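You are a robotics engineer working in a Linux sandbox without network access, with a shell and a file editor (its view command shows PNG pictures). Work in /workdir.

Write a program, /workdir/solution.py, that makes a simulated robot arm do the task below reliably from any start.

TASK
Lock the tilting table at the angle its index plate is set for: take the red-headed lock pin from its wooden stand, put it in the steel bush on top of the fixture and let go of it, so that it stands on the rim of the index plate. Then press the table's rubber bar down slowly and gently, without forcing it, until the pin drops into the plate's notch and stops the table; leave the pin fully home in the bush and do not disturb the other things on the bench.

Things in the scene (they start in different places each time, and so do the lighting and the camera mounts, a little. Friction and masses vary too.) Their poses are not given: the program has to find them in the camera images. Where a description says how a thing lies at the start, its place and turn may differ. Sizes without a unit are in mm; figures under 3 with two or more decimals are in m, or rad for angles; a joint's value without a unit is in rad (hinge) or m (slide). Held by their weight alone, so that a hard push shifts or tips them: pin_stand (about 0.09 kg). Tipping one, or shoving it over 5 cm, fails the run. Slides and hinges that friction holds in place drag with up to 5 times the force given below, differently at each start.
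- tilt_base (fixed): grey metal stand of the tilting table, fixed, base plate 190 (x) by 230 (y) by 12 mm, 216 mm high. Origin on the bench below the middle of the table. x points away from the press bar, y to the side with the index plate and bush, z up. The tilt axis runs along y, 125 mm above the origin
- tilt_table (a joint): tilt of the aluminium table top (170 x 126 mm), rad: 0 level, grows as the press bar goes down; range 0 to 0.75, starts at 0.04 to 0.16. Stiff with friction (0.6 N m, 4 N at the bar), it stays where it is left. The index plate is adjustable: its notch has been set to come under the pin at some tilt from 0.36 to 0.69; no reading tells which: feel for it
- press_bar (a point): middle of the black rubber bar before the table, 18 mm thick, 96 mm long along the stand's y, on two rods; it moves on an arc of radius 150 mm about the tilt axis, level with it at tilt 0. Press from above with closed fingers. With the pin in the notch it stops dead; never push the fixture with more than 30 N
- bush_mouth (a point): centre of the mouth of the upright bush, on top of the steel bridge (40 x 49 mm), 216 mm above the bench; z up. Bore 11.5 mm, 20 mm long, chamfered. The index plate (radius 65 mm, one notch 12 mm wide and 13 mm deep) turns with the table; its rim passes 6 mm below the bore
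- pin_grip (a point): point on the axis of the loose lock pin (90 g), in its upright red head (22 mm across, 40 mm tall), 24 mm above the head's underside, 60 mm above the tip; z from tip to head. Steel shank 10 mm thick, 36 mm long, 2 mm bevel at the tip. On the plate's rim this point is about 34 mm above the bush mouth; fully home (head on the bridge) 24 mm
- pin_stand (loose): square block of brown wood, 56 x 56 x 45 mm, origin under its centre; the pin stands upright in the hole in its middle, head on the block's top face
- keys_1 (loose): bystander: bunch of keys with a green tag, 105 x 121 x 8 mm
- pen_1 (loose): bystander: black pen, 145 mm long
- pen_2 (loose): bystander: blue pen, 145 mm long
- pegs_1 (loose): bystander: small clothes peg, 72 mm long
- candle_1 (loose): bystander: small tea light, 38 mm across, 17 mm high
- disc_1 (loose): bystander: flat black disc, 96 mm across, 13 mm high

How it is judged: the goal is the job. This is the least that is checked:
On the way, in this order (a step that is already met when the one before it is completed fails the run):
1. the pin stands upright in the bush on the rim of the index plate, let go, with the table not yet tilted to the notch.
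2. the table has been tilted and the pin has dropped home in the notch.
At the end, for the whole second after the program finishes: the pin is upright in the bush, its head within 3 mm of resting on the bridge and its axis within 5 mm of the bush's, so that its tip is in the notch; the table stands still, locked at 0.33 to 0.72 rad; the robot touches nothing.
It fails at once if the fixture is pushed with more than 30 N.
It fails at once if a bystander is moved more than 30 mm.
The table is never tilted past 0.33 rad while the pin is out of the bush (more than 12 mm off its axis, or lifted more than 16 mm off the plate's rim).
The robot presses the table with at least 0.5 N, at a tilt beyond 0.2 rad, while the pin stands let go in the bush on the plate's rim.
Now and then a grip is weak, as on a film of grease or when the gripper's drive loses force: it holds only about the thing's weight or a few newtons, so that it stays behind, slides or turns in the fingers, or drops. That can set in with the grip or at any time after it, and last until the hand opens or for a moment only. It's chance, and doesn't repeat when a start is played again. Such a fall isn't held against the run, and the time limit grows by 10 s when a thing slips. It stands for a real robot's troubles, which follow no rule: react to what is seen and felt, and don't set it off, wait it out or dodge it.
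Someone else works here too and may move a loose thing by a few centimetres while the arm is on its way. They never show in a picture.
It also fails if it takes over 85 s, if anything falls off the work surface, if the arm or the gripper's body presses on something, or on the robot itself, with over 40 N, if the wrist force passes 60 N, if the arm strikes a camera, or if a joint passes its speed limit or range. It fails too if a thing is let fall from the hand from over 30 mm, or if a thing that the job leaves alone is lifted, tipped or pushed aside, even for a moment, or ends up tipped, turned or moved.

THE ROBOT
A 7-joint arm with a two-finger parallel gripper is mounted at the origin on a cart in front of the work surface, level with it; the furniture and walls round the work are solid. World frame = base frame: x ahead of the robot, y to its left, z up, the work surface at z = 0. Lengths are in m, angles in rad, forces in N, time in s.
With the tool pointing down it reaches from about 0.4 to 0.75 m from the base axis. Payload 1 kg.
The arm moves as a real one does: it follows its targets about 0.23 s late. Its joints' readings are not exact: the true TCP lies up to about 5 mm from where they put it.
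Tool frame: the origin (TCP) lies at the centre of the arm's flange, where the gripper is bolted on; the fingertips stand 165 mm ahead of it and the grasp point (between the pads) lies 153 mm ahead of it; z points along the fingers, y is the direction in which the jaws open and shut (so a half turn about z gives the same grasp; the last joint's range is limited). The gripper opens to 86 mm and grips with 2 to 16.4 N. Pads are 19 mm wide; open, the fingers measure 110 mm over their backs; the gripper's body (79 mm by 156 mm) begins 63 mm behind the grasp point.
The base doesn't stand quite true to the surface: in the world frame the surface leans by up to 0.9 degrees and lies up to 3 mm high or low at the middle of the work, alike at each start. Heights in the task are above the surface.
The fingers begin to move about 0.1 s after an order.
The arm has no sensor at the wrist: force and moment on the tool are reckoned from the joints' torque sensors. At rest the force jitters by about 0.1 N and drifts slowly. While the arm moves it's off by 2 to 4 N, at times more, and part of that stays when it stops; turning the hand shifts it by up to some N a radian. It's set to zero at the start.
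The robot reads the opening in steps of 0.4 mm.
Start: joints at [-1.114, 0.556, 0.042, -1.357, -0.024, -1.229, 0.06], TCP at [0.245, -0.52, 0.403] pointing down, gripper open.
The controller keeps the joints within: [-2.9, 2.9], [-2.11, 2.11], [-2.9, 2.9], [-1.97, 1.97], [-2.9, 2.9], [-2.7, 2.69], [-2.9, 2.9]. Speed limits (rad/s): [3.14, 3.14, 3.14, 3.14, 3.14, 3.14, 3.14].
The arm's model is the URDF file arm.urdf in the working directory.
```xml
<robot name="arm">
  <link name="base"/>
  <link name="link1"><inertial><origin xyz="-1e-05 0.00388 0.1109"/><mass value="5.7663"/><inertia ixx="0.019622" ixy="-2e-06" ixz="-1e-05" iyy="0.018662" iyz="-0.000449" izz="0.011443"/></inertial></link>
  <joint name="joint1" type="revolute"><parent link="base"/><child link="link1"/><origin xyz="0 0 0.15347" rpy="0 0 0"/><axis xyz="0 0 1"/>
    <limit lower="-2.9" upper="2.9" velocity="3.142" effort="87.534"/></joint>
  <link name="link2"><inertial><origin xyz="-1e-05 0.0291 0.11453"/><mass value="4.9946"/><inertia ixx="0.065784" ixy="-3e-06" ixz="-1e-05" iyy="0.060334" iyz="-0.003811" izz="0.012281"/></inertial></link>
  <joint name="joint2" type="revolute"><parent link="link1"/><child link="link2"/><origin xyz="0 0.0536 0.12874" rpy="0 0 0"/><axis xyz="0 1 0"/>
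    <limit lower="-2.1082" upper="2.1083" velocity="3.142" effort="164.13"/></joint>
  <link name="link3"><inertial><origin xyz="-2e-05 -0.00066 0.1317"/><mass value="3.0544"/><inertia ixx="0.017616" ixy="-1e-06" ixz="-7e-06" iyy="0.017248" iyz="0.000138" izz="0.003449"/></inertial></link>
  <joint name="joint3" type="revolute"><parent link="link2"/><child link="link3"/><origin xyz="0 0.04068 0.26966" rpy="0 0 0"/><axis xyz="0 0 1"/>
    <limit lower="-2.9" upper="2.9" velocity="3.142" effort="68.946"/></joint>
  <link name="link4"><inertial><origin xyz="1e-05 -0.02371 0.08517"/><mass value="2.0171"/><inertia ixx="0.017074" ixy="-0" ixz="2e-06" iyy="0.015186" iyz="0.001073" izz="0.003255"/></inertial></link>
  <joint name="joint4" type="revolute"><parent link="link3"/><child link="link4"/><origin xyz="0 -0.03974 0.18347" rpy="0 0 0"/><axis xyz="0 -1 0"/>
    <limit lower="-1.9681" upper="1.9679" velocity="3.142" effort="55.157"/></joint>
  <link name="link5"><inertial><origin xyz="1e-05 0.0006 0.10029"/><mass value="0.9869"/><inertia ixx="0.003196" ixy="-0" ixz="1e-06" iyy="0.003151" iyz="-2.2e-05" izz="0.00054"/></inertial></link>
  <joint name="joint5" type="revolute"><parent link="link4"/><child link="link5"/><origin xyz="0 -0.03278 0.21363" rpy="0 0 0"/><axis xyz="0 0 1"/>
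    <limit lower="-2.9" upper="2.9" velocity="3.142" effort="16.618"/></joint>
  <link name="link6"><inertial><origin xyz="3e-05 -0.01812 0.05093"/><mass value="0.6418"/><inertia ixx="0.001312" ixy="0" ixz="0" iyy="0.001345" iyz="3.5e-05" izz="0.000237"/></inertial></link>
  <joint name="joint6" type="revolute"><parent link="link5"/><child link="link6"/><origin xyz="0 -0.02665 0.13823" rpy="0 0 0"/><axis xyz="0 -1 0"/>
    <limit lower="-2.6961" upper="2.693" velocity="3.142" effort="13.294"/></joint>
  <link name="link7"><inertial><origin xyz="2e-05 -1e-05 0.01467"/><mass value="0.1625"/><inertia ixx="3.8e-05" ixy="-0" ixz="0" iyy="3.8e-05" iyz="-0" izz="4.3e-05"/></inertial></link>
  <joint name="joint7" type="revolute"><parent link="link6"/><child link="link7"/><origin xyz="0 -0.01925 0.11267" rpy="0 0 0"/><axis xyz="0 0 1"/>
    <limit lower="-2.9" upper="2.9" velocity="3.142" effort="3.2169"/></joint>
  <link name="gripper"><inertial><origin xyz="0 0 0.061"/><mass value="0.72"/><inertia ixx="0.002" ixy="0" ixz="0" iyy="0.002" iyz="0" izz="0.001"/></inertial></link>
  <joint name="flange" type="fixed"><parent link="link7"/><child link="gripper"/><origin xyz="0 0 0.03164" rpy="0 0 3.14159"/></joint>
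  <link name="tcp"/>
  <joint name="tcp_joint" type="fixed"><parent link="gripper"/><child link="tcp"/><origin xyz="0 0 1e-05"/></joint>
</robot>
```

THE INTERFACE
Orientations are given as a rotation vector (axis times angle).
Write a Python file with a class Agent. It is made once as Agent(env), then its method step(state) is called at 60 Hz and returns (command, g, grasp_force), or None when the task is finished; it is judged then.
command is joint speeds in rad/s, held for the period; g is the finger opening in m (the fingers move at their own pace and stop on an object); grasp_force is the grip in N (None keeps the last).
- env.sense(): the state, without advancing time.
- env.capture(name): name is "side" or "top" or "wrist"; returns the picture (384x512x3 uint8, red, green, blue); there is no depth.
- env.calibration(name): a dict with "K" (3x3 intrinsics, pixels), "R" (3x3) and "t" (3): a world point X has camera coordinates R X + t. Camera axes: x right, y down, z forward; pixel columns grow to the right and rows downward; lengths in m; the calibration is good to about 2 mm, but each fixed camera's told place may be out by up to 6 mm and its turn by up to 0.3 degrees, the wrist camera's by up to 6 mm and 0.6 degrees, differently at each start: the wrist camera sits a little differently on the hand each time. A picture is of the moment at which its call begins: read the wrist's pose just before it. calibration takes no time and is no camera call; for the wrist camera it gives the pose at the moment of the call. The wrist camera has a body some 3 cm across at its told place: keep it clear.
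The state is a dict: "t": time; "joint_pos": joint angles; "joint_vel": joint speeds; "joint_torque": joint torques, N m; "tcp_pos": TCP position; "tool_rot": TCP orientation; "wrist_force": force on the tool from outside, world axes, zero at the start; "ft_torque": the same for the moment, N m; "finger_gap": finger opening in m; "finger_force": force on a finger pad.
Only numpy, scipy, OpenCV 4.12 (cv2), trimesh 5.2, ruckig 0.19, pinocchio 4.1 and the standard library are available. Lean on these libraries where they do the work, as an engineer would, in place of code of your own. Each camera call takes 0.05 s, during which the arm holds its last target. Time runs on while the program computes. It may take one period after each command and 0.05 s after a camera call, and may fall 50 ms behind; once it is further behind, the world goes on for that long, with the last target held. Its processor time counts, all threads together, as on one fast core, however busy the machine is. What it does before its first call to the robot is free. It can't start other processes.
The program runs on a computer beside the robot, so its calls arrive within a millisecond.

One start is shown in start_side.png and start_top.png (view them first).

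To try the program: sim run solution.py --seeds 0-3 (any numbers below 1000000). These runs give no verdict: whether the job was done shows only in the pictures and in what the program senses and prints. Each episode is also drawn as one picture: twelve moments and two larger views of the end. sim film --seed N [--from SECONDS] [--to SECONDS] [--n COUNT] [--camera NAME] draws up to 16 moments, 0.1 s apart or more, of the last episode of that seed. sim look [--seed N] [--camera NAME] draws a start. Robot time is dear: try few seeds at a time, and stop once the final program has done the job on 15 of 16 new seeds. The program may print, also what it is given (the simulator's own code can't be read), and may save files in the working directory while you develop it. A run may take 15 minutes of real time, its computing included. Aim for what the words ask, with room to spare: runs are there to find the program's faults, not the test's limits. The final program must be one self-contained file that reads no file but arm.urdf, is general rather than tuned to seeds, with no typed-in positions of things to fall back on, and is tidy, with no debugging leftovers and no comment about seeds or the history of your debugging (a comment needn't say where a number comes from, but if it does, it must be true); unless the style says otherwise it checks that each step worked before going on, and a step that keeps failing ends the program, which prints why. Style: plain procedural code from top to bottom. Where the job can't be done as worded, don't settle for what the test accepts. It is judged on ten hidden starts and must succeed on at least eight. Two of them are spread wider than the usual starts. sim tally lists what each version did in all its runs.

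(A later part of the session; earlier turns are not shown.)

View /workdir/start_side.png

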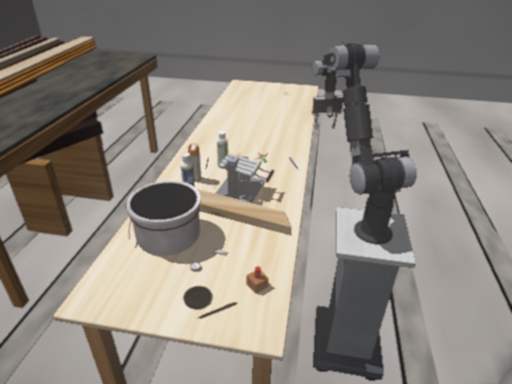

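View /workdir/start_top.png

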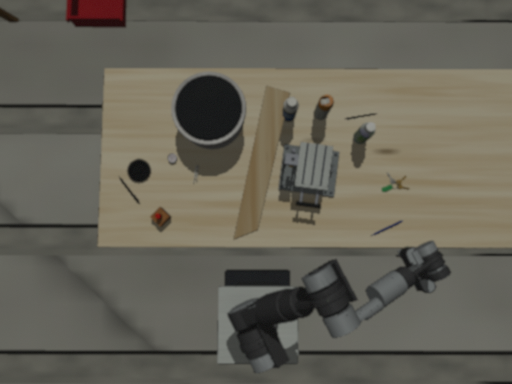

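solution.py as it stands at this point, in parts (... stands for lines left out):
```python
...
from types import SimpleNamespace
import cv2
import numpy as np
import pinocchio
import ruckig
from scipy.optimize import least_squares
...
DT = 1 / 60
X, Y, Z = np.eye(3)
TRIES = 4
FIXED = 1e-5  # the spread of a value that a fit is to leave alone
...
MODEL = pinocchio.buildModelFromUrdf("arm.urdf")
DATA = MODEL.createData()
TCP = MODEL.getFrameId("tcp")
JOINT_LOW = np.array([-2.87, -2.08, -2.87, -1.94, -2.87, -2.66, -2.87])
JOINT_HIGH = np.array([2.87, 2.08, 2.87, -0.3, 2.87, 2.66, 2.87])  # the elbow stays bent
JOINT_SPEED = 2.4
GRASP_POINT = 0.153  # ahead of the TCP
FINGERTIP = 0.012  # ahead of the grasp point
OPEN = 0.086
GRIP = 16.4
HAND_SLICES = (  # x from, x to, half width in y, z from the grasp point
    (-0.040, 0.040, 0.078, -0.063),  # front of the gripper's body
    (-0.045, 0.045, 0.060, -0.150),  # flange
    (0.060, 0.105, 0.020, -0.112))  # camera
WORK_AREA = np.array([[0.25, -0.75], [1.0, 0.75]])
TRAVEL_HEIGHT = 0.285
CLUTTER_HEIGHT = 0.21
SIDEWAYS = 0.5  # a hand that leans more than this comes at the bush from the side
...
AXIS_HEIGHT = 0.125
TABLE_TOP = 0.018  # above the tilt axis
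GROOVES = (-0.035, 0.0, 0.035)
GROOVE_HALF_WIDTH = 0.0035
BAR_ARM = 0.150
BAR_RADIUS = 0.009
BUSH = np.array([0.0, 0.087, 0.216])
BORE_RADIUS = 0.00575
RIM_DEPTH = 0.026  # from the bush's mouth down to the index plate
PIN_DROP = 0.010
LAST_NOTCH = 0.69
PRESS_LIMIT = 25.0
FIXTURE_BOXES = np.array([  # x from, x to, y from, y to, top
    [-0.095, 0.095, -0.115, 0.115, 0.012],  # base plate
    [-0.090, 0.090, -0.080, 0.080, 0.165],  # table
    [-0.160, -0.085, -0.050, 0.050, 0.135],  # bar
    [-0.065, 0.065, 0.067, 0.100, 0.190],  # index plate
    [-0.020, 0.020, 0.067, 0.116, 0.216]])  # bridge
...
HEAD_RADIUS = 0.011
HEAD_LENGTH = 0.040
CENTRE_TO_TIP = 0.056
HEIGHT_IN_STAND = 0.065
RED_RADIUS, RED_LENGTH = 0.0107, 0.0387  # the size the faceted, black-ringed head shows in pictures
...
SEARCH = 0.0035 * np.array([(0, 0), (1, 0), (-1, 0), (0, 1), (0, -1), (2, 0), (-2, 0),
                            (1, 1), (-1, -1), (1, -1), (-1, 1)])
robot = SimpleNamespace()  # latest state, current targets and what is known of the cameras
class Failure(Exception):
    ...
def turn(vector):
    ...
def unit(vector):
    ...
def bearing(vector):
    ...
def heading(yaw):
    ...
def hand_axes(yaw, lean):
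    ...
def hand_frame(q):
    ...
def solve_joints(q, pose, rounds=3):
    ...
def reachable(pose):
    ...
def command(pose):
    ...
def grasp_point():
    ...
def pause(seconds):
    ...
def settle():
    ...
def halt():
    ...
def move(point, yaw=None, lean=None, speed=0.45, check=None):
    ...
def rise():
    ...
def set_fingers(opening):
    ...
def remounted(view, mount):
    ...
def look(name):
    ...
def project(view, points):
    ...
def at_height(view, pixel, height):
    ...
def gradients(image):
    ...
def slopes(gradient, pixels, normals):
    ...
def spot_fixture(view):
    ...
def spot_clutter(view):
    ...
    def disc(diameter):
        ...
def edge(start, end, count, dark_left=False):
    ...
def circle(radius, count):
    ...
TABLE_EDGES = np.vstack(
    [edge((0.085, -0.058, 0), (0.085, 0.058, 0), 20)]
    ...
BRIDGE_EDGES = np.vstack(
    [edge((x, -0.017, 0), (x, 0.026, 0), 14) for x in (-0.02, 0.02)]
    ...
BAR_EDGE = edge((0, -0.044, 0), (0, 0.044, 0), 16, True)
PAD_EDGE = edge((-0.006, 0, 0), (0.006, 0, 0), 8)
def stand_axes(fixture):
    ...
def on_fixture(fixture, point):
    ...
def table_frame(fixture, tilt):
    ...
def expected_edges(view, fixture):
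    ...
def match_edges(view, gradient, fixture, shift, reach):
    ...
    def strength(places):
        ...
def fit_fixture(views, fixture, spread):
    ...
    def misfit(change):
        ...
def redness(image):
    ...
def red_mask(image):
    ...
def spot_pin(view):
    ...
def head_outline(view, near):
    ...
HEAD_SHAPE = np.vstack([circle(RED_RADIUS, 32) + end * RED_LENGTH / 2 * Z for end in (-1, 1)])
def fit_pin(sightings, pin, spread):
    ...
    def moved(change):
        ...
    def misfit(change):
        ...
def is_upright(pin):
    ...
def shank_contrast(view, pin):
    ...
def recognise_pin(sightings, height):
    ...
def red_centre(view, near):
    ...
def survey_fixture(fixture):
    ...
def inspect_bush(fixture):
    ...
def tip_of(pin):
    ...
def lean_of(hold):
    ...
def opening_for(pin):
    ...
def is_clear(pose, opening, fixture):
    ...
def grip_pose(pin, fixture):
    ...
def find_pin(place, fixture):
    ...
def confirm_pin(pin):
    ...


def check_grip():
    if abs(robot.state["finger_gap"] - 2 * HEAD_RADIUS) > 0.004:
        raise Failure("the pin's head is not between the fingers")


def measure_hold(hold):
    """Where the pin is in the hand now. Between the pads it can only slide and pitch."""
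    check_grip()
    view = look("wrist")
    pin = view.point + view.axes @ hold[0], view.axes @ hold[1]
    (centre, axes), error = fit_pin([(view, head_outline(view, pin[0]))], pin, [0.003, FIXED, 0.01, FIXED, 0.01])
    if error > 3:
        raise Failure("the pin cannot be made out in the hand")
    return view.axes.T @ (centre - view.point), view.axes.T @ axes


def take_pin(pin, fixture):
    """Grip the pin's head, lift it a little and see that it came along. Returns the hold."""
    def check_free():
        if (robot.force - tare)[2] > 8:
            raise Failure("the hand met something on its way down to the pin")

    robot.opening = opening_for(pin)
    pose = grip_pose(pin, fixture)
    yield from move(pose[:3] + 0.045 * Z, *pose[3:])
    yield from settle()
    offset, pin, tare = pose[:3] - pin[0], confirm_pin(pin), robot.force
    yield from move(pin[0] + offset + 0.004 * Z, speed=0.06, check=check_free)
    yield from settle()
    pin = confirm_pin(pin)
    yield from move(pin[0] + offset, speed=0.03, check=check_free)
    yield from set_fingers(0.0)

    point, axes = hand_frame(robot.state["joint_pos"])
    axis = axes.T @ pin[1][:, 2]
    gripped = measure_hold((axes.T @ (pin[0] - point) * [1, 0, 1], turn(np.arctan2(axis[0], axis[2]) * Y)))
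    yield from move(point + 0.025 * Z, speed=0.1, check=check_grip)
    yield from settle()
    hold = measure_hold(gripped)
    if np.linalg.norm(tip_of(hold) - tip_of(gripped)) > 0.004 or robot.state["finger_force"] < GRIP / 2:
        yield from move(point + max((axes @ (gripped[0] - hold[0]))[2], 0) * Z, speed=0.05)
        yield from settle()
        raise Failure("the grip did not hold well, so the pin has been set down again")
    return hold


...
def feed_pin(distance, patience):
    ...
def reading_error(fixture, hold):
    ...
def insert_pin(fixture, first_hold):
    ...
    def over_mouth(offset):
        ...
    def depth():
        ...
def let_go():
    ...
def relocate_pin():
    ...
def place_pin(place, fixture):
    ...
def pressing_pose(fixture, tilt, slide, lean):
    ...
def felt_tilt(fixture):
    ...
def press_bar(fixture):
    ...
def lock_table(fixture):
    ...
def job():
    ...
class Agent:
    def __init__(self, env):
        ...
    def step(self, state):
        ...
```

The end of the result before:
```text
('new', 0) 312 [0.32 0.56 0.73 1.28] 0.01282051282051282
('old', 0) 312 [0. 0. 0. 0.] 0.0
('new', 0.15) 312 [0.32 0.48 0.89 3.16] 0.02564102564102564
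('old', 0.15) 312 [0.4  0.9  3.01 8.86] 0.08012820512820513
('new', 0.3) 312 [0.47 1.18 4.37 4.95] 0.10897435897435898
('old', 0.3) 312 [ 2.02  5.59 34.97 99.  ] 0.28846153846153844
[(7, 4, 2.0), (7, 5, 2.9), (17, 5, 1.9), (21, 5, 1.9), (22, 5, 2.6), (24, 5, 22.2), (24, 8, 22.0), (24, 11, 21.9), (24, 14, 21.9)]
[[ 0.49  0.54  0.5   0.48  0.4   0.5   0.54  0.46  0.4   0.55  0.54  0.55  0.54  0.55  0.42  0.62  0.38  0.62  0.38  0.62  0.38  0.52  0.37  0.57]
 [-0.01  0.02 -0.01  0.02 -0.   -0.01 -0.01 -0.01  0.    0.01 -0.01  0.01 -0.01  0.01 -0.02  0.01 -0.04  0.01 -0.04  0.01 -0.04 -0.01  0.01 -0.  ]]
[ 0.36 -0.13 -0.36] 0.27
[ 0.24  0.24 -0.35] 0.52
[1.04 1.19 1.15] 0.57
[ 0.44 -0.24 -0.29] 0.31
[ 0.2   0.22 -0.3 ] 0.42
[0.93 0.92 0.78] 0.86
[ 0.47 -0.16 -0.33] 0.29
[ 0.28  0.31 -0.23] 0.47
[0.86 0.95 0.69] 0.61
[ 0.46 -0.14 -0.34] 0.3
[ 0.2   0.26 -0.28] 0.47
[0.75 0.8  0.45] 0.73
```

```bash
cd /workdir; cat > dev/t16.py <<'E'
import sys,glob,pickle
sys.path[:0]=['.','dev']
import solution as S,old as O,numpy as np,cv2
from types import SimpleNamespace as N
np.set_printoptions(precision=2,suppress=True,linewidth=200)
D=[]
for k in (1,2,3,4,5,6,7,8,9,15,17,22):
    L,P=pickle.load(open(glob.glob(f'data/r_{k}_*')[0],'rb'));W=[N(**v) for n,t,v in P if n=='wrist']
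    out=[]
    for v in W[7:9]:
        pin=(v.point,v.axes@np.diag([1,-1,-1.]));r=[]
        for M in(O,S):
            p,e=M.fit_pin([(v,M.head_outline(v,v.point))],pin,[.003,1e-5,.01,1e-5,.01]);r.append(np.r_[v.axes.T@(S.tip_of(p)-v.point)*1000,e])
        D.append(r[1]-r[0])
print(np.mean(D,0),np.abs(D).max(0))
ims=[]
for k,i in((7,4),(7,5),(22,5),(21,5)):
    L,P=pickle.load(open(glob.glob(f'data/r_{k}_*')[0],'rb'));v=[N(**v) for n,t,v in P if n=='wrist'][i]
    im=cv2.resize(v.image[150:260,200:300],None,fx=4,fy=4,interpolation=cv2.INTER_NEAREST)
    for M,c in((O,(0,255,255)),(S,(0,255,0))):
        for q in M.head_outline(v,v.point+v.axes@[0,0,.05]): cv2.circle(im,tuple(np.int32((q-[199.5,149.5])*4)),1,c,-1)
    ims.append(im)
cv2.imwrite('pics/a.png',np.hstack(ims)[:,:,::-1])
E
OMP_NUM_THREADS=1 python3 dev/t16.py; awk 'length>120' solution.py; cat dev/noted.py dev/tail.py > dev/run.py; sim run dev/run.py --seeds 106 | grep -v " head "
```

View /workdir/pics/a.png

```text
[ 0.17 -0.   -0.19 -0.05] [0.33 0.   0.33 0.15]
seed 106: ran (67.97 s, 0.67 s of it while the program computed)
  peaks (forces smoothed over 0.04 s; joint_speed as a share of its limit): {'wrist_N': 9.99, 'joint_speed': 0.58}
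  printed:
    0.0 spot pin 0.5732945799827576 (155, 220)
    0.0 spot [ 4.6323  0.624  -0.248  -0.0524]
    6.5 fit [ 0.6254 -0.2365 -0.003   0.0175  0.0092 -0.0167  0.1646 -0.0013 -0.001   0.0036 -0.     -0.0056 -0.0026] 204.66666666666666 0.18532688570689332
    14.7 hold [0.0006 0.     0.0004] tip [-0.0008  0.      0.0564] lean 0.024 16.4 0.46
    15.7 hold [-0.0013  0.      0.0025] tip [-0.0052  0.      0.0583] lean 0.07 16.4 0.59
    Taking the pin: the grip did not hold well, so the pin has been set down again
    24.8 hold [0.001  0.     0.0002] tip [-0.0002  0.      0.0562] lean 0.021 16.4 0.45
    25.7 hold [-0.0004  0.      0.0009] tip [-0.0048  0.      0.0567] lean 0.078 16.4 0.63
    Taking the pin: the grip did not hold well, so the pin has been set down again
    35.2 hold [-0.0001  0.      0.0008] tip [-0.0015  0.      0.0568] lean 0.025 16.4 0.48
    36.2 hold [-0.0004  0.      0.0012] tip [-0.0018  0.      0.0571] lean 0.024 16.4 0.44
    38.9 hold [-0.0016  0.      0.0012] tip [-0.008   0.      0.0568] lean 0.114 16.4 0.7
    40.7 hold [-0.0004  0.      0.0013] tip [-0.0017  0.      0.0573] lean 0.023 16.4 0.36
    43.0 feed -0.0001999999999980906 [ 0.1655 -0.1806  0.3363]
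    43.4 hold [-0.0004  0.      0.0013] tip [-0.0016  0.      0.0573] lean 0.022 16.4 0.38
    43.4 depth [-0.0002 -0.      0.012 ]
    44.5 feed 0.007685278802158135 [ 0.9533 -0.492   4.5781]
    47.4 height [ 0.0002 -0.0001  0.0102]
    47.4 lean 0.3
    61.2 dropped 0.6524951231815237 4.429362144896965 7.898624414430606
    63.0 stop 0.7018924565148553 0.6837504175452527 0.0009301385427280284 [0.8265 0.2336 7.4706]
    66.4 height [ 0.0015 -0.0001  0.0011]
    66.4 fit [ 0.6257 -0.2368 -0.0032  0.0148  0.0091 -0.0167  0.6941 -0.      0.      0.      0.     -0.      0.    ] 182.0 0.11476558677236678
    Locked at 0.69 rad with the pin home.
    saved /workdir/data/r_25_2551.pkl
seed 106 drawn, picture: /workdir/pics/film_42_106.png
1 run
```

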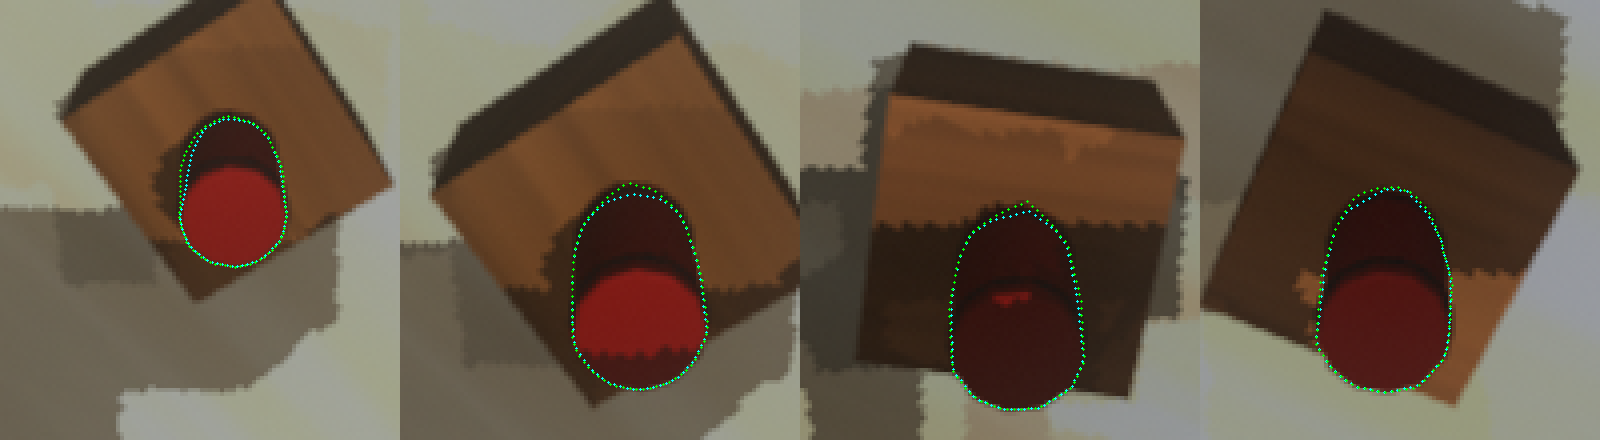

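```bash
cd /workdir; cat > dev/t17.py <<'E'
import sys,glob,pickle
sys.path[:0]=['.','dev']
import solution as S,numpy as np,cv2
from types import SimpleNamespace as N
np.set_printoptions(precision=2,suppress=True,linewidth=200)
F=1e-5
for k in (1,2,3,4,5,6,7,8,9,15,17,22,25,12):
    L,P=pickle.load(open(glob.glob(f'data/r_{k}_*')[0],'rb'));W=[N(**v) for n,t,v in P if n=='wrist']
    W=[v for v in W if abs(v.gap-.0215)<.002]
    if k==12: W=W[2:]
    elif k!=25: W=W[:4]
    v=W[0];pin=(v.point,v.axes@np.diag([1,-1,-1.])) if k!=12 else (v.point+v.axes@[0,0,.005],v.axes@S.turn([0,-np.pi/2,0]))
    g,e=S.fit_pin([(v,S.head_outline(v,v.point))],pin,[.003,F,.003,F,F]);h=v.axes.T@(g[0]-v.point),v.axes.T@g[1]
    print(k,end=': ')
    for v in W:
        pin=(v.point+v.axes@h[0],v.axes@h[1]);s=[(v,S.head_outline(v,v.point))]
        a,ea=S.fit_pin(s,pin,[.001,F,.01,F,F]);b,eb=S.fit_pin(s,pin,[.003,F,.01,F,.01])
        t=lambda p:(v.axes.T@(S.tip_of(p)-v.point)*1000)[[0,2]].round(1)
        print(t(a),round(ea,2),t(b),round(eb,2),end=' | ')
    print()
E
OMP_NUM_THREADS=1 python3 dev/t17.py
```

```text
1: [ 0.1 55.6] 0.49 [ 0.1 55.5] 0.49 | [ 0.1 55.6] 0.42 [ 0.1 55.5] 0.43 | [-0.3 56.2] 0.69 [-0.6 55.6] 0.64 | [ 0.1 55.6] 0.54 [ 0.  55.5] 0.53 | 
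2: [ 0.6 55. ] 0.36 [ 0.5 54.8] 0.34 | [ 0.6 55. ] 0.33 [ 0.5 54.8] 0.3 | [ 0.3 55.3] 0.53 [ 0.1 55.1] 0.45 | [ 0.6 55.1] 0.42 [ 0.5 54.9] 0.37 | 
3: [ 0.7 55.3] 0.52 [ 0.6 55.2] 0.53 | [ 0.8 55.2] 0.47 [ 0.8 55.1] 0.46 | [ 0.6 55.4] 0.52 [ 0.5 55.3] 0.49 | [ 0.6 55.5] 0.52 [ 0.5 55.3] 0.5 | 
4: [ 0.5 55. ] 0.42 [ 0.3 54.7] 0.41 | [ 0.4 55.1] 0.41 [ 0.2 54.8] 0.37 | [ 0.1 55.6] 0.56 [-0.3 55. ] 0.46 | [ 0.4 55.1] 0.39 [ 0.3 54.8] 0.39 | 
5: [ 0.6 56.4] 0.54 [ 0.4 56. ] 0.5 | [ 0.8 56.2] 0.45 [ 0.7 56. ] 0.43 | [ 0.6 56.5] 0.66 [ 0.3 56.1] 0.63 | [ 0.8 56.2] 0.53 [ 0.7 56. ] 0.53 | 
6: [ 1.2 56. ] 0.43 [ 1.  55.7] 0.42 | [ 1.2 56. ] 0.4 [ 1.  55.7] 0.39 | [ 0.7 56.6] 0.59 [ 0.2 56. ] 0.57 | [ 1.1 56.2] 0.49 [ 0.9 56. ] 0.48 | 
7: [-0.7 58. ] 0.43 [-0.8 57.9] 0.43 | [-0.7 58. ] 0.39 [-0.8 57.8] 0.38 | [-0.7 58.1] 0.72 [-0.9 57.7] 0.7 | [-0.6 58. ] 0.56 [-0.8 57.7] 0.53 | 
8: [ 0.6 56.4] 0.4 [ 0.6 56.4] 0.4 | [ 0.7 56.3] 0.42 [ 0.7 56.3] 0.41 | [ 0.3 56.6] 0.49 [ 0.2 56.6] 0.48 | [ 0.5 56.6] 0.4 [ 0.4 56.5] 0.4 | 
9: [ 1.1 55.8] 0.41 [ 1.  55.6] 0.38 | [ 1.1 55.8] 0.4 [ 1.  55.6] 0.36 | [ 0.6 56.3] 0.41 [ 0.4 56.2] 0.41 | [ 0.7 56.2] 0.39 [ 0.5 56.1] 0.38 | 
15: [ 0.9 56.1] 0.57 [ 0.7 55.6] 0.52 | [ 1.  56.1] 0.57 [ 0.7 55.5] 0.53 | 
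17: [-0.4 57.6] 0.29 [-0.4 57.7] 0.29 | [-0.4 57.5] 0.42 [-0.4 57.6] 0.41 | [-0.8 58.2] 0.36 [-0.9 58.2] 0.36 | 
22: [-1.1 58.1] 0.27 [-1.2 58. ] 0.27 | [-1.3 58.2] 0.32 [-1.3 58.1] 0.31 | [10.5 48. ] 3.41 [17.4 56.7] 2.17 | [10.4 48.1] 3.29 [17.6 56.8] 2.2 | 
25: [-0.2 57.6] 0.49 [-0.2 57.5] 0.49 | [-2.7 61. ] 0.95 [-5.1 58.4] 0.6 | [ 0.2 57.3] 0.47 [ 0.3 57.2] 0.46 | [-2.  59.8] 1.05 [-4.8 56.8] 0.65 | [-0.8 57.9] 0.45 [-0.9 57.9] 0.48 | [-1.1 58.2] 0.53 [-1.3 57.9] 0.5 | [-4.  61.5] 1.32 [-8.  56.8] 0.7 | [-1.  58.3] 0.47 [-1.3 58. ] 0.42 | [-1.  58.2] 0.42 [-1.2 58. ] 0.38 | 
12: [56.4  4.7] 0.65 [56.4  4.4] 0.64 | [56.3  4.7] 0.65 [56.4  4.4] 0.63 | [56.1  5.1] 0.61 [56.  5.] 0.62 | [56.1  5.1] 0.64 [56.  5.] 0.64 | [55.9  5.4] 0.75 [55.8  5.2] 0.75 | [54.7  6.3] 0.88 [54.6  5.4] 0.87 | [54.7  6.2] 0.92 [54.6  5.6] 0.9 | [54.6  6.1] 0.87 [54.5  5.9] 0.87 | [54.4  6.2] 1.06 [54.3  6. ] 1.04 | [51.5  9. ] 1.16 [51.4  8.5] 1.15 | [49.8 11.1] 1.5 [51.2 -8.8] 0.64 | [47.4 13.6] 1.9 [ 48.7 -13.9] 0.88 |
```

```bash
cd /workdir; cat > dev/t18.py <<'E'
import sys,glob,pickle
sys.path[:0]=['.','dev']
import solution as S,numpy as np,cv2
from types import SimpleNamespace as N
np.set_printoptions(precision=2,suppress=True,linewidth=200)
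F=1e-5
L,P=pickle.load(open(glob.glob(f'data/r_25_*')[0],'rb'));W=[N(**v) for n,t,v in P if n=='wrist'];W=[v for v in W if abs(v.gap-.0215)<.002]
ims=[]
for i in (0,1,3,6,7):
    v=W[i];im=cv2.resize(v.image[205:305,220:295],None,fx=5,fy=5,interpolation=cv2.INTER_NEAREST)
    m=cv2.resize(S.red_mask(v.image)[205:305,220:295]*255,None,fx=5,fy=5,interpolation=cv2.INTER_NEAREST)
    for q in S.head_outline(v,v.point): cv2.circle(im,tuple(np.int32((q-[219.5,204.5])*5)),1,(0,255,0),-1)
    ims.append(np.vstack([im,np.dstack([m]*3)]))
cv2.imwrite('pics/a.png',np.hstack(ims)[:,:,::-1])
for k in(25,12,1,7,20):
    L,P=pickle.load(open(glob.glob(f'data/r_{k}_*')[0],'rb'));W=[N(**v) for n,t,v in P if n=='wrist'];W=[v for v in W if abs(v.gap-.0215)<.002]
    if k in(12,20): W=W[2:]
    v=W[0];pin=(v.point,v.axes@np.diag([1,-1,-1.])) if k not in(12,20) else (v.point+v.axes@[0,0,.005],v.axes@S.turn([0,-np.pi/2,0]))
    g,e=S.fit_pin([(v,S.head_outline(v,v.point))],pin,[.003,F,.003,F,F]);h=v.axes.T@(g[0]-v.point),v.axes.T@g[1]
    for v in W:
        pin=(v.point+v.axes@h[0],v.axes@h[1]);s=[(v,S.head_outline(v,v.point))]
        a,ea=S.fit_pin(s,pin,[F,F,.01,F,F]);b,eb=S.fit_pin(s,pin,[.003,F,.01,F,.01])
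        t=lambda p:(v.axes.T@(S.tip_of(p)-v.point)*1000)[[0,2]].round(1)
        print(t(a),round(ea,2),t(b),round(eb,2),end=' | ')
    print('\n')
E
OMP_NUM_THREADS=1 python3 dev/t18.py
```

View /workdir/pics/a.png

```text
[-0.1 57.5] 0.49 [-0.2 57.5] 0.49 | [-0.1 58.1] 0.99 [-5.1 58.4] 0.6 | [-0.1 57.8] 0.49 [ 0.3 57.2] 0.46 | [-0.1 57.6] 0.92 [-4.8 56.8] 0.65 | [-0.1 57. ] 0.55 [-0.9 57.9] 0.48 | [-0.1 57. ] 0.65 [-1.3 57.9] 0.5 | [-0.1 57.1] 1.32 [-8.  56.8] 0.7 | [-0.1 57.1] 0.61 [-1.3 58. ] 0.42 | [-0.1 57.2] 0.64 [-1.2 58. ] 0.38 | 

[56.3  4.7] 0.66 [56.4  4.4] 0.64 | [56.3  4.7] 0.64 [56.4  4.4] 0.63 | [56.3  4.7] 0.63 [56.  5.] 0.62 | [56.3  4.7] 0.64 [56.  5.] 0.64 | [56.3  4.7] 0.69 [55.8  5.2] 0.75 | [55.5  4.7] 0.96 [54.6  5.4] 0.87 | [55.5  4.7] 0.9 [54.6  5.6] 0.9 | [55.4  4.7] 0.87 [54.5  5.9] 0.87 | [55.3  4.7] 1.15 [54.3  6. ] 1.04 | [53.7  4.7] 1.68 [51.4  8.5] 1.15 | [52.7  4.7] 2.79 [51.2 -8.8] 0.64 | [55.1  4.7] 1.71 [ 48.7 -13.9] 0.88 | 

[ 0.1 55.6] 0.49 [ 0.1 55.5] 0.49 | [ 0.1 55.6] 0.43 [ 0.1 55.5] 0.43 | [ 0.1 55.6] 0.66 [-0.6 55.6] 0.64 | [ 0.1 55.5] 0.55 [ 0.  55.5] 0.53 | [ 0.1 55.7] 0.74 [-0.9 55.9] 0.64 | [ 0.1 55.8] 0.65 [-0.9 56.1] 0.52 | 

[-0.7 58. ] 0.44 [-0.8 57.9] 0.43 | [-0.7 58. ] 0.39 [-0.8 57.8] 0.38 | [-0.7 58. ] 0.71 [-0.9 57.7] 0.7 | [-0.7 58. ] 0.57 [-0.8 57.7] 0.53 | [-0.7 58. ] 0.54 [-0.9 57.8] 0.53 | [-0.7 58. ] 0.66 [-0.9 57.7] 0.61 | 

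[56.5  5.5] 0.38 [56.5  5.3] 0.38 | [58.   5.5] 0.87 [56.9  7.2] 0.48 | [57.9  5.5] 0.84 [56.9  6.9] 0.57 | [57.9  5.5] 0.89 [56.7  7.3] 0.58 | [57.9  5.5] 0.74 [57.   6.7] 0.59 |
```

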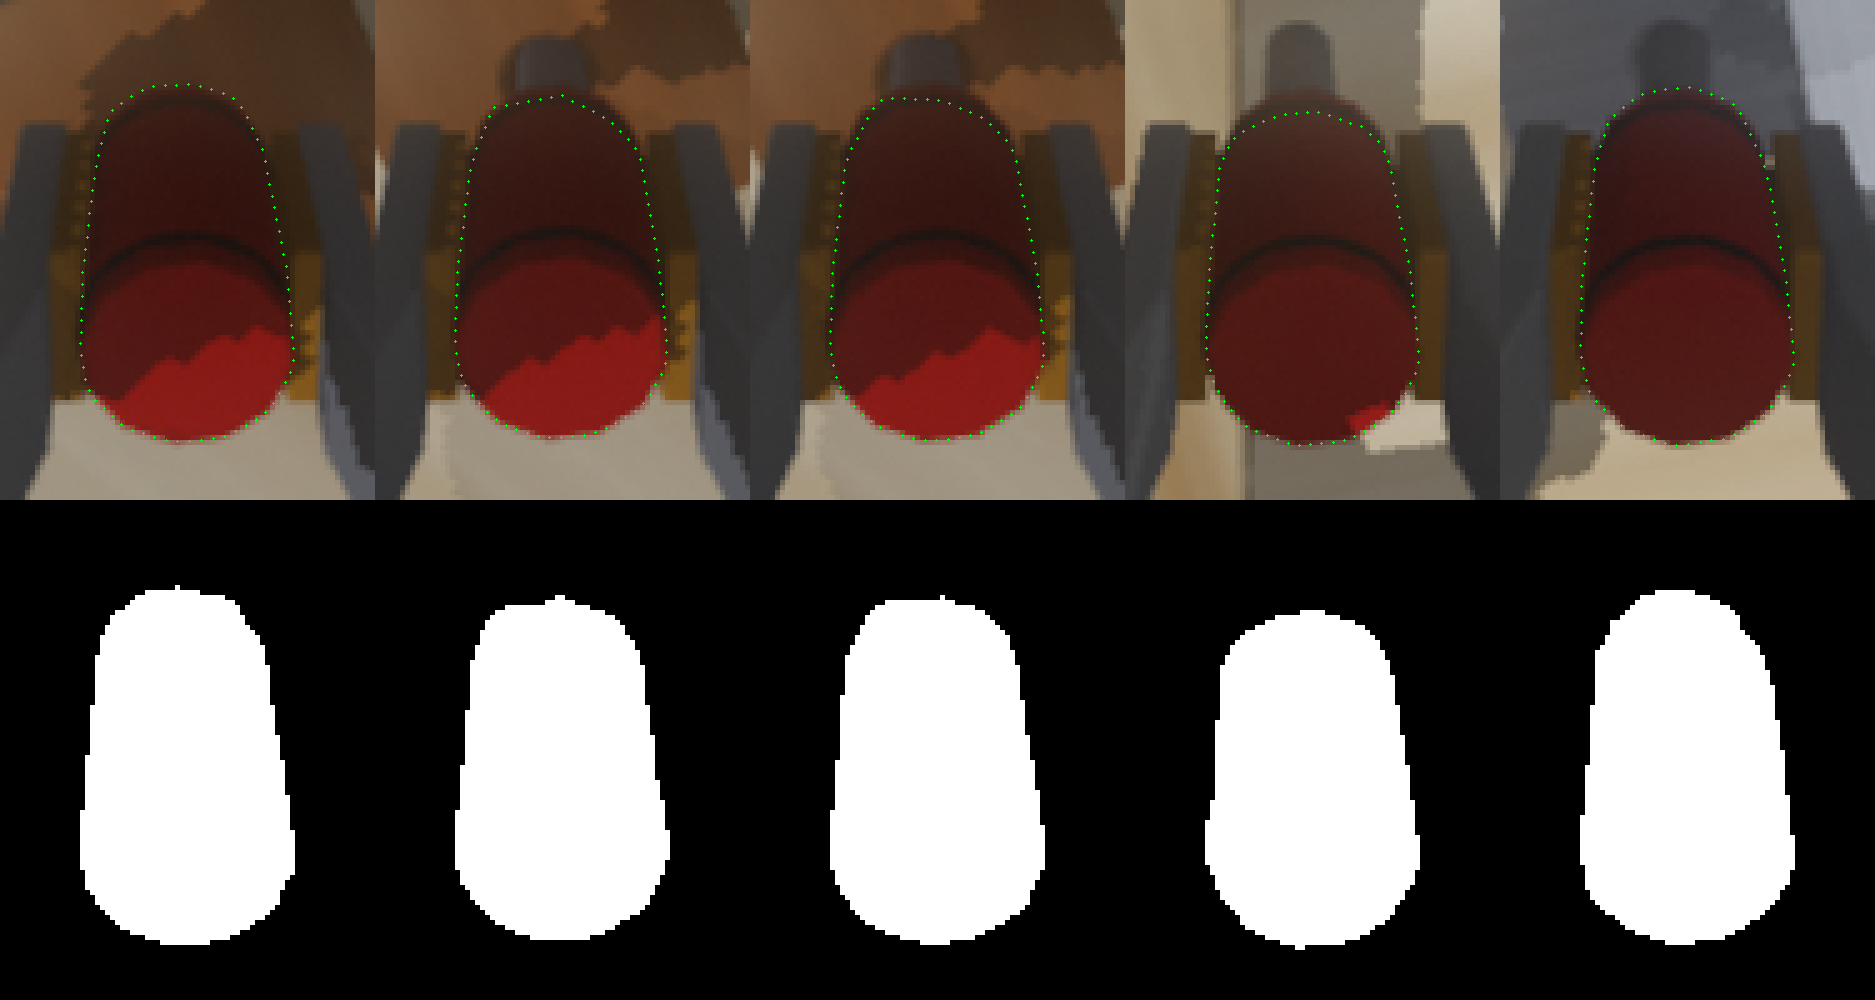

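```bash
cd /workdir; cat > dev/edit10.py <<'E'
for fn in ('solution.py','dev/noted.py'):
    s=open(fn).read()
    def rep(a,b):
        global s
        assert s.count(a)==1,a
        s=s.replace(a,b)
    rep('''def measure_hold(hold):
    """Where the pin is in the hand now. Between the pads it can only slide and pitch."""
''','''def measure_hold(hold, just_gripped=False):
    """Where the pin is in the hand now.

    It is taken to have slid only the way its weight pulls, unless the picture shows that it has also turned.
    """
''')
    rep('''    (centre, axes), error = fit_pin([(view, head_outline(view, pin[0]))], pin, [0.003, FIXED, 0.01, FIXED, 0.01])
''','''    sightings = [(view, head_outline(view, pin[0]))]
    across = 0.003 if just_gripped or abs(lean_of(hold)) > SIDEWAYS else FIXED
    (centre, axes), error = fit_pin(sightings, pin, [across, FIXED, 0.01, FIXED, FIXED])
    if error > 1.5:
        (centre, axes), error = fit_pin(sightings, pin, [0.003, FIXED, 0.01, FIXED, 0.03])
''')
    rep('''    axis = axes.T @ pin[1][:, 2]
    gripped = measure_hold((axes.T @ (pin[0] - point) * [1, 0, 1], turn(np.arctan2(axis[0], axis[2]) * Y)))
''','''    axis = axes.T @ (Z if is_upright(pin) else pin[1][:, 2])
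    expected = axes.T @ (pin[0] - point) * [1, 0, 1], turn(np.arctan2(axis[0], axis[2]) * Y)
    gripped = measure_hold(expected, just_gripped=True)
''')
    open(fn,'w').write(s)
E
python3 dev/edit10.py; awk 'length>120' solution.py; cat dev/noted.py dev/tail.py > dev/run.py; sim run dev/run.py --seeds 106 | grep -v " head "; sim run solution.py --seeds 200-207
```

```text
seed 106: ran (47.85 s, 0.65 s of it while the program computed)
  peaks (forces smoothed over 0.04 s; joint_speed as a share of its limit): {'wrist_N': 11.27, 'joint_speed': 0.58}
  printed:
    0.0 spot pin 0.5732945799827576 (155, 220)
    0.0 spot [ 4.6323  0.624  -0.248  -0.0524]
    6.5 fit [ 0.6254 -0.2365 -0.003   0.0175  0.0092 -0.0167  0.1646 -0.0013 -0.001   0.0036 -0.     -0.0056 -0.0026] 204.66666666666666 0.18532688570689332
    14.7 hold [-0.0005  0.      0.0017] tip [-0.0004  0.      0.0577] lean -0.001 16.4 0.43
    15.6 hold [-0.0005  0.      0.0016] tip [-0.0004  0.      0.0576] lean -0.001 16.4 0.6
    18.3 hold [-0.0005  0.      0.0017] tip [-0.0004  0.      0.0577] lean -0.001 16.4 1.22
    19.7 hold [-0.0005  0.      0.0019] tip [-0.0004  0.      0.0579] lean -0.001 16.4 0.45
    21.9 feed -0.0001999999999980906 [-0.4347  1.0838 -0.4364]
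    22.3 hold [-0.0005  0.      0.0019] tip [-0.0004  0.      0.0579] lean -0.001 16.4 0.49
    22.3 depth [0.0001 0.0003 0.012 ]
    24.1 feed 0.0007927973494389895 [-0.8317  0.0504  6.8056]
    27.1 height [ 0.0011 -0.      0.01  ]
    27.1 lean 0.3
    40.8 dropped 0.6470351231815228 5.952769182301658 9.290753247481815
    43.0 stop 0.7057782342926321 0.6876525386595199 0.00041318479657115537 [ 0.9881 -1.8043  9.1008]
    46.3 height [ 0.0016 -0.0001  0.0011]
    46.3 fit [ 0.6257 -0.2365 -0.0031  0.0166  0.009  -0.0163  0.6973 -0.      0.      0.      0.     -0.      0.    ] 183.0 0.1872027746805225
    Locked at 0.70 rad with the pin home.
    saved /workdir/data/r_26_2634.pkl
seed 106 drawn, picture: /workdir/pics/film_43_106.png
1 run
seed 200: ran (45.02 s, 0.63 s of it while the program computed)
  peaks (forces smoothed over 0.04 s; joint_speed as a share of its limit): {'wrist_N': 10.5, 'joint_speed': 0.57}
  printed:
    Locked at 0.59 rad with the pin home.
seed 201: ran (46.14 s, 0.57 s of it while the program computed)
  peaks (forces smoothed over 0.04 s; joint_speed as a share of its limit): {'wrist_N': 11.12, 'joint_speed': 0.58}
  printed:
    Locked at 0.58 rad with the pin home.
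seed 202: ran (46.57 s, 0.65 s of it while the program computed)
  peaks (forces smoothed over 0.04 s; joint_speed as a share of its limit): {'wrist_N': 10.48, 'joint_speed': 0.59}
  printed:
    Locked at 0.62 rad with the pin home.
seed 203: ran (54.38 s, 0.64 s of it while the program computed)
  peaks (forces smoothed over 0.04 s; joint_speed as a share of its limit): {'wrist_N': 11.11, 'joint_speed': 0.58}
  printed:
    Taking the pin: the grip did not hold well, so the pin has been set down again
    Locked at 0.48 rad with the pin home.
seed 204: ran (49.28 s, 0.62 s of it while the program computed)
  peaks (forces smoothed over 0.04 s; joint_speed as a share of its limit): {'wrist_N': 11.82, 'joint_speed': 0.58}
  printed:
    Locked at 0.69 rad with the pin home.
seed 205: ran (47.02 s, 0.65 s of it while the program computed)
  peaks (forces smoothed over 0.04 s; joint_speed as a share of its limit): {'wrist_N': 10.68, 'joint_speed': 0.58}
  printed:
    Locked at 0.70 rad with the pin home.
seed 206: ran (47.09 s, 0.64 s of it while the program computed)
  peaks (forces smoothed over 0.04 s; joint_speed as a share of its limit): {'wrist_N': 11.06, 'joint_speed': 0.58}
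  printed:
    Locked at 0.71 rad with the pin home.
seed 207: ran (45.08 s, 0.63 s of it while the program computed)
  peaks (forces smoothed over 0.04 s; joint_speed as a share of its limit): {'wrist_N': 11.8, 'joint_speed': 0.59}
  printed:
    Locked at 0.60 rad with the pin home.
seed 200 drawn, picture: /workdir/pics/film_51_200.png
seed 201 drawn, picture: /workdir/pics/film_51_201.png
seed 202 drawn, picture: /workdir/pics/film_51_202.png
seed 203 drawn, picture: /workdir/pics/film_51_203.png
seed 204 drawn, picture: /workdir/pics/film_51_204.png
seed 205 drawn, picture: /workdir/pics/film_51_205.png
seed 206 drawn, picture: /workdir/pics/film_51_206.png
seed 207 drawn, picture: /workdir/pics/film_51_207.png
8 run
```

```bash
cd /workdir; sim run solution.py --seeds 208-215
```

View /workdir/pics/film_51_203.png

```text
seed 208: ran (42.63 s, 0.66 s of it while the program computed)
  peaks (forces smoothed over 0.04 s; joint_speed as a share of its limit): {'wrist_N': 11.18, 'joint_speed': 0.58}
  printed:
    Locked at 0.51 rad with the pin home.
seed 209: ran (44.44 s, 0.59 s of it while the program computed)
  peaks (forces smoothed over 0.04 s; joint_speed as a share of its limit): {'wrist_N': 10.94, 'joint_speed': 0.57}
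  printed:
    Locked at 0.51 rad with the pin home.
seed 210: ran (46.16 s, 0.69 s of it while the program computed)
  peaks (forces smoothed over 0.04 s; joint_speed as a share of its limit): {'wrist_N': 10.78, 'joint_speed': 0.59}
  printed:
    Locked at 0.58 rad with the pin home.
seed 211: ran (42.98 s, 0.6 s of it while the program computed)
  peaks (forces smoothed over 0.04 s; joint_speed as a share of its limit): {'wrist_N': 9.69, 'joint_speed': 0.59}
  printed:
    Locked at 0.43 rad with the pin home.
seed 212: ran (49.52 s, 0.62 s of it while the program computed)
  peaks (forces smoothed over 0.04 s; joint_speed as a share of its limit): {'wrist_N': 11.41, 'joint_speed': 0.59}
  printed:
    Locked at 0.70 rad with the pin home.
seed 213: ran (45.43 s, 0.55 s of it while the program computed)
  peaks (forces smoothed over 0.04 s; joint_speed as a share of its limit): {'wrist_N': 10.32, 'joint_speed': 0.58}
  printed:
    Locked at 0.50 rad with the pin home.
seed 214: ran (43.2 s, 0.6 s of it while the program computed)
  peaks (forces smoothed over 0.04 s; joint_speed as a share of its limit): {'wrist_N': 11.42, 'joint_speed': 0.59}
  printed:
    Locked at 0.49 rad with the pin home.
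seed 215: ran (48.32 s, 0.58 s of it while the program computed)
  peaks (forces smoothed over 0.04 s; joint_speed as a share of its limit): {'wrist_N': 10.49, 'joint_speed': 0.59}
  printed:
    Locked at 0.70 rad with the pin home.
seed 208 drawn, picture: /workdir/pics/film_59_208.png
seed 209 drawn, picture: /workdir/pics/film_59_209.png
seed 210 drawn, picture: /workdir/pics/film_59_210.png
seed 211 drawn, picture: /workdir/pics/film_59_211.png
seed 212 drawn, picture: /workdir/pics/film_59_212.png
seed 213 drawn, picture: /workdir/pics/film_59_213.png
seed 214 drawn, picture: /workdir/pics/film_59_214.png
seed 215 drawn, picture: /workdir/pics/film_59_215.png
8 run
```

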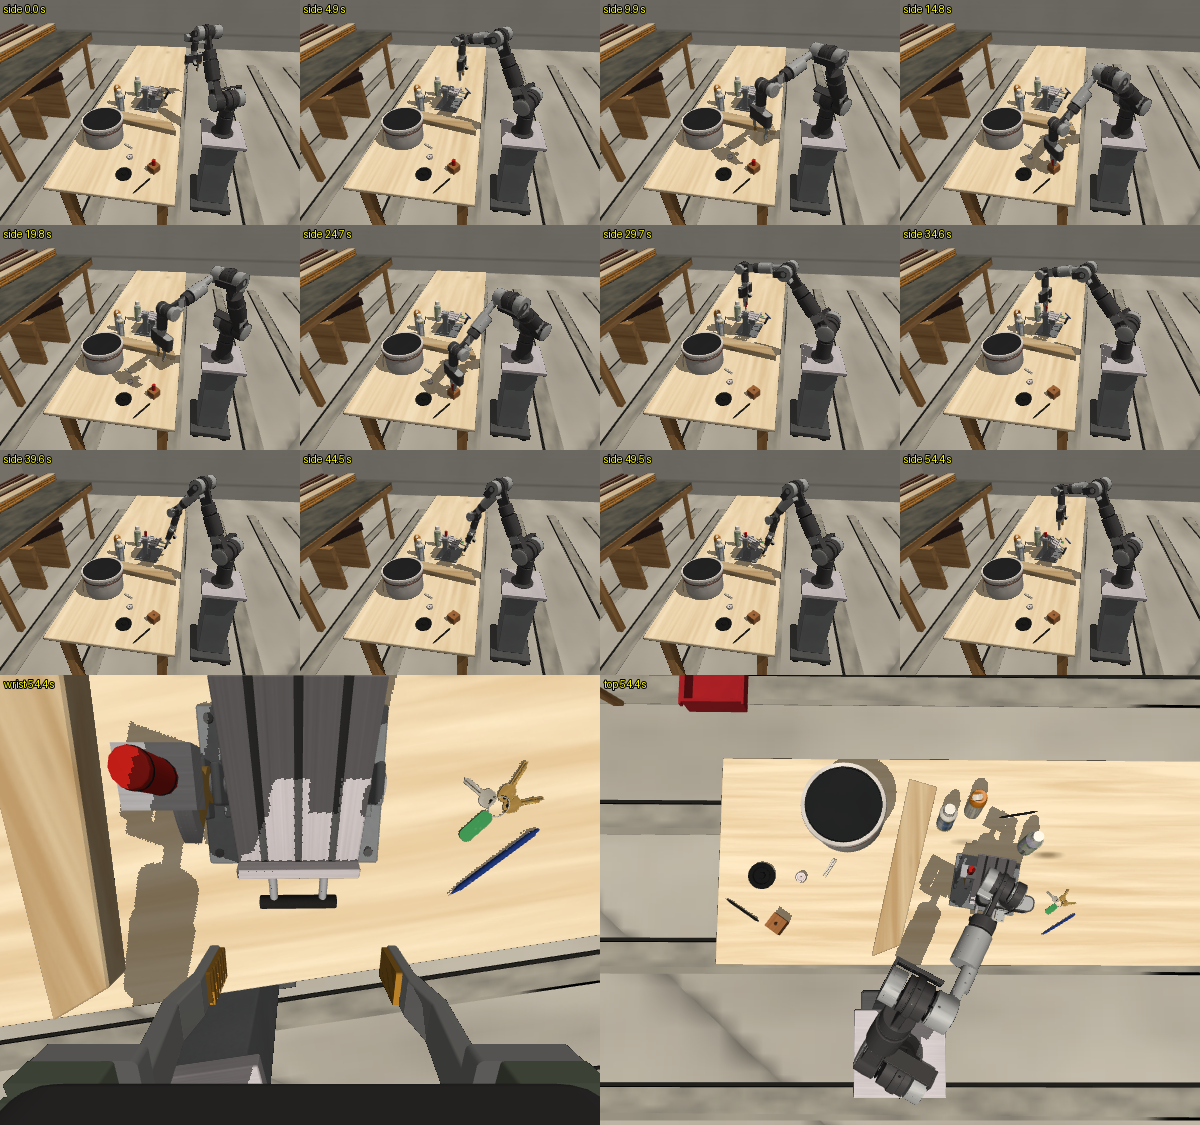

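```bash
cd /workdir; python3 - <<'E'
import cv2,glob,numpy as np
T=[]
for s in range(200,216):
    im=cv2.imread(glob.glob(f'pics/film_*_{s}.png')[0])
    a=np.hstack([cv2.resize(im[675:975,40:440],(267,200)),cv2.resize(im[40:210,40:210],(200,200)),cv2.resize(im[490:660,940:1110],(200,200))]);cv2.putText(a,str(s),(3,195),0,.5,(255,0,255));T.append(a)
T+=[T[0]*0]*2
cv2.imwrite('pics/a.png',np.vstack([np.hstack(T[i:i+3]) for i in range(0,18,3)]))
E
sim tally solution.py | tail -20; python3 -m pyflakes solution.py 2>/dev/null; grep -n "open(\|note\|DEV\|seed" solution.py
```

View /workdir/pics/a.png

```text
versions 1-13: 25 runs
version 14, dev/run.py: 1 runs, on seeds 15; peak wrist force 2 N, highest fall 117 mm, largest shift of a thing to be left alone 0 mm
version 15, dev/run.py: 1 runs, on seeds 14; peak wrist force 8 N, highest fall 134 mm, largest shift of a thing to be left alone 7 mm
version 16, dev/run.py: 1 runs, on seeds 15; peak wrist force 9 N, highest fall 126 mm, largest shift of a thing to be left alone 0 mm
version 17, dev/run.py: 1 runs, on seeds 14; peak wrist force 11 N, highest fall 133 mm, largest shift of a thing to be left alone 0 mm
version 18, dev/run.py: 1 runs, on seeds 15; peak wrist force 2 N, highest fall 117 mm, largest shift of a thing to be left alone 0 mm
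version 19, dev/run.py: 1 runs, on seeds 16; peak wrist force 11 N, highest fall 35 mm, largest shift of a thing to be left alone 1 mm
version 20, dev/run.py: 1 runs, on seeds 17; peak wrist force 26 N, highest fall 1 mm, largest shift of a thing to be left alone 1 mm
version 21, solution.py: 8 runs, on seeds 100-107; peak wrist force 12 N, highest fall 3 mm, largest shift of a thing to be left alone 2 mm
version 22, dev/run.py: 1 runs, on seeds 106; peak wrist force 2 N, highest fall 0 mm, largest shift of a thing to be left alone 0 mm
version 23, dev/run.py: 1 runs, on seeds 106; peak wrist force 10 N, highest fall 1 mm, largest shift of a thing to be left alone 0 mm
version 24, dev/run.py: 1 runs, on seeds 106; peak wrist force 11 N, highest fall 3 mm, largest shift of a thing to be left alone 0 mm
version 25, solution.py as it stands: 16 runs, on seeds 200-215; peak wrist force 12 N, highest fall 3 mm, largest shift of a thing to be left alone 2 mm
```

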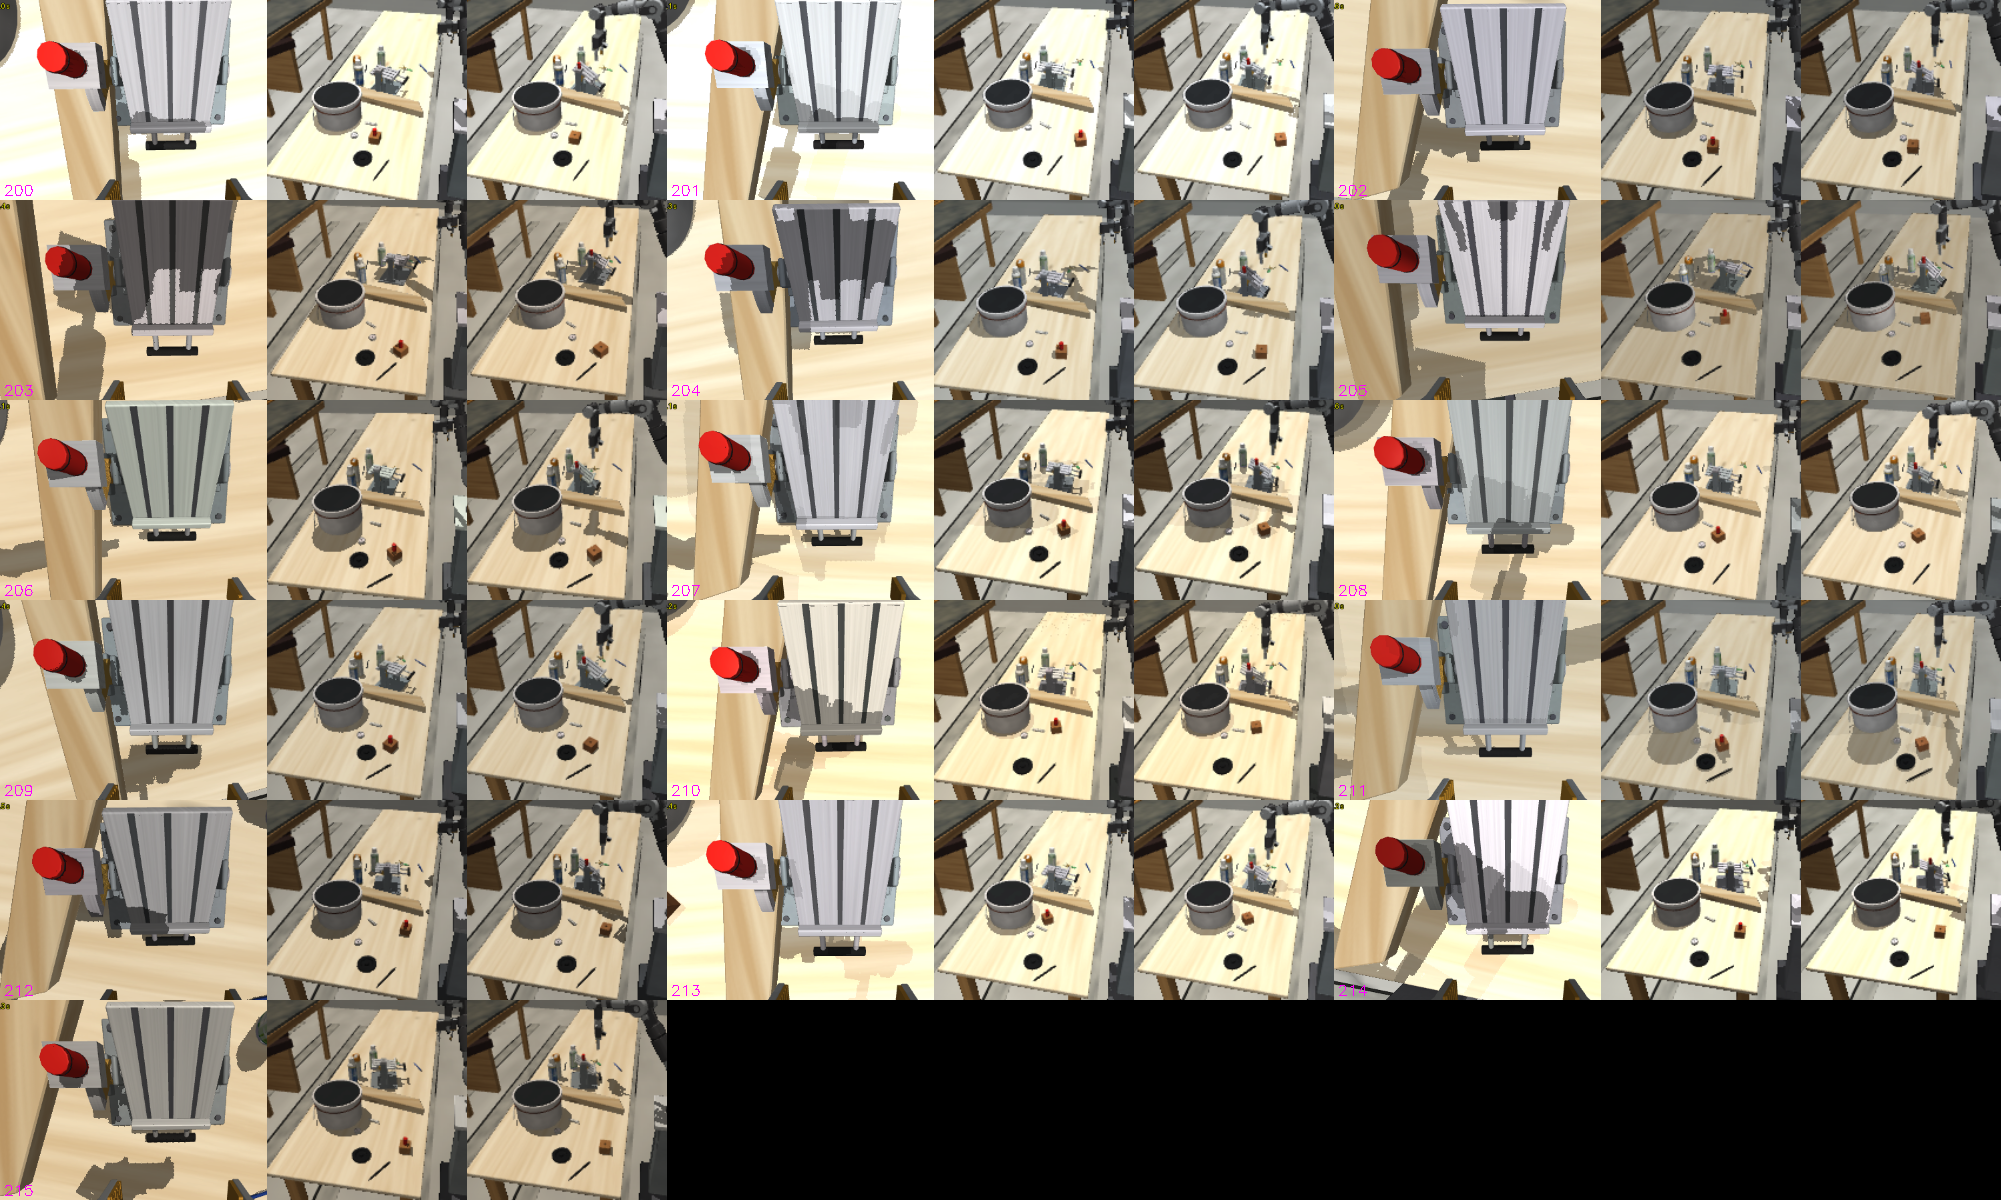

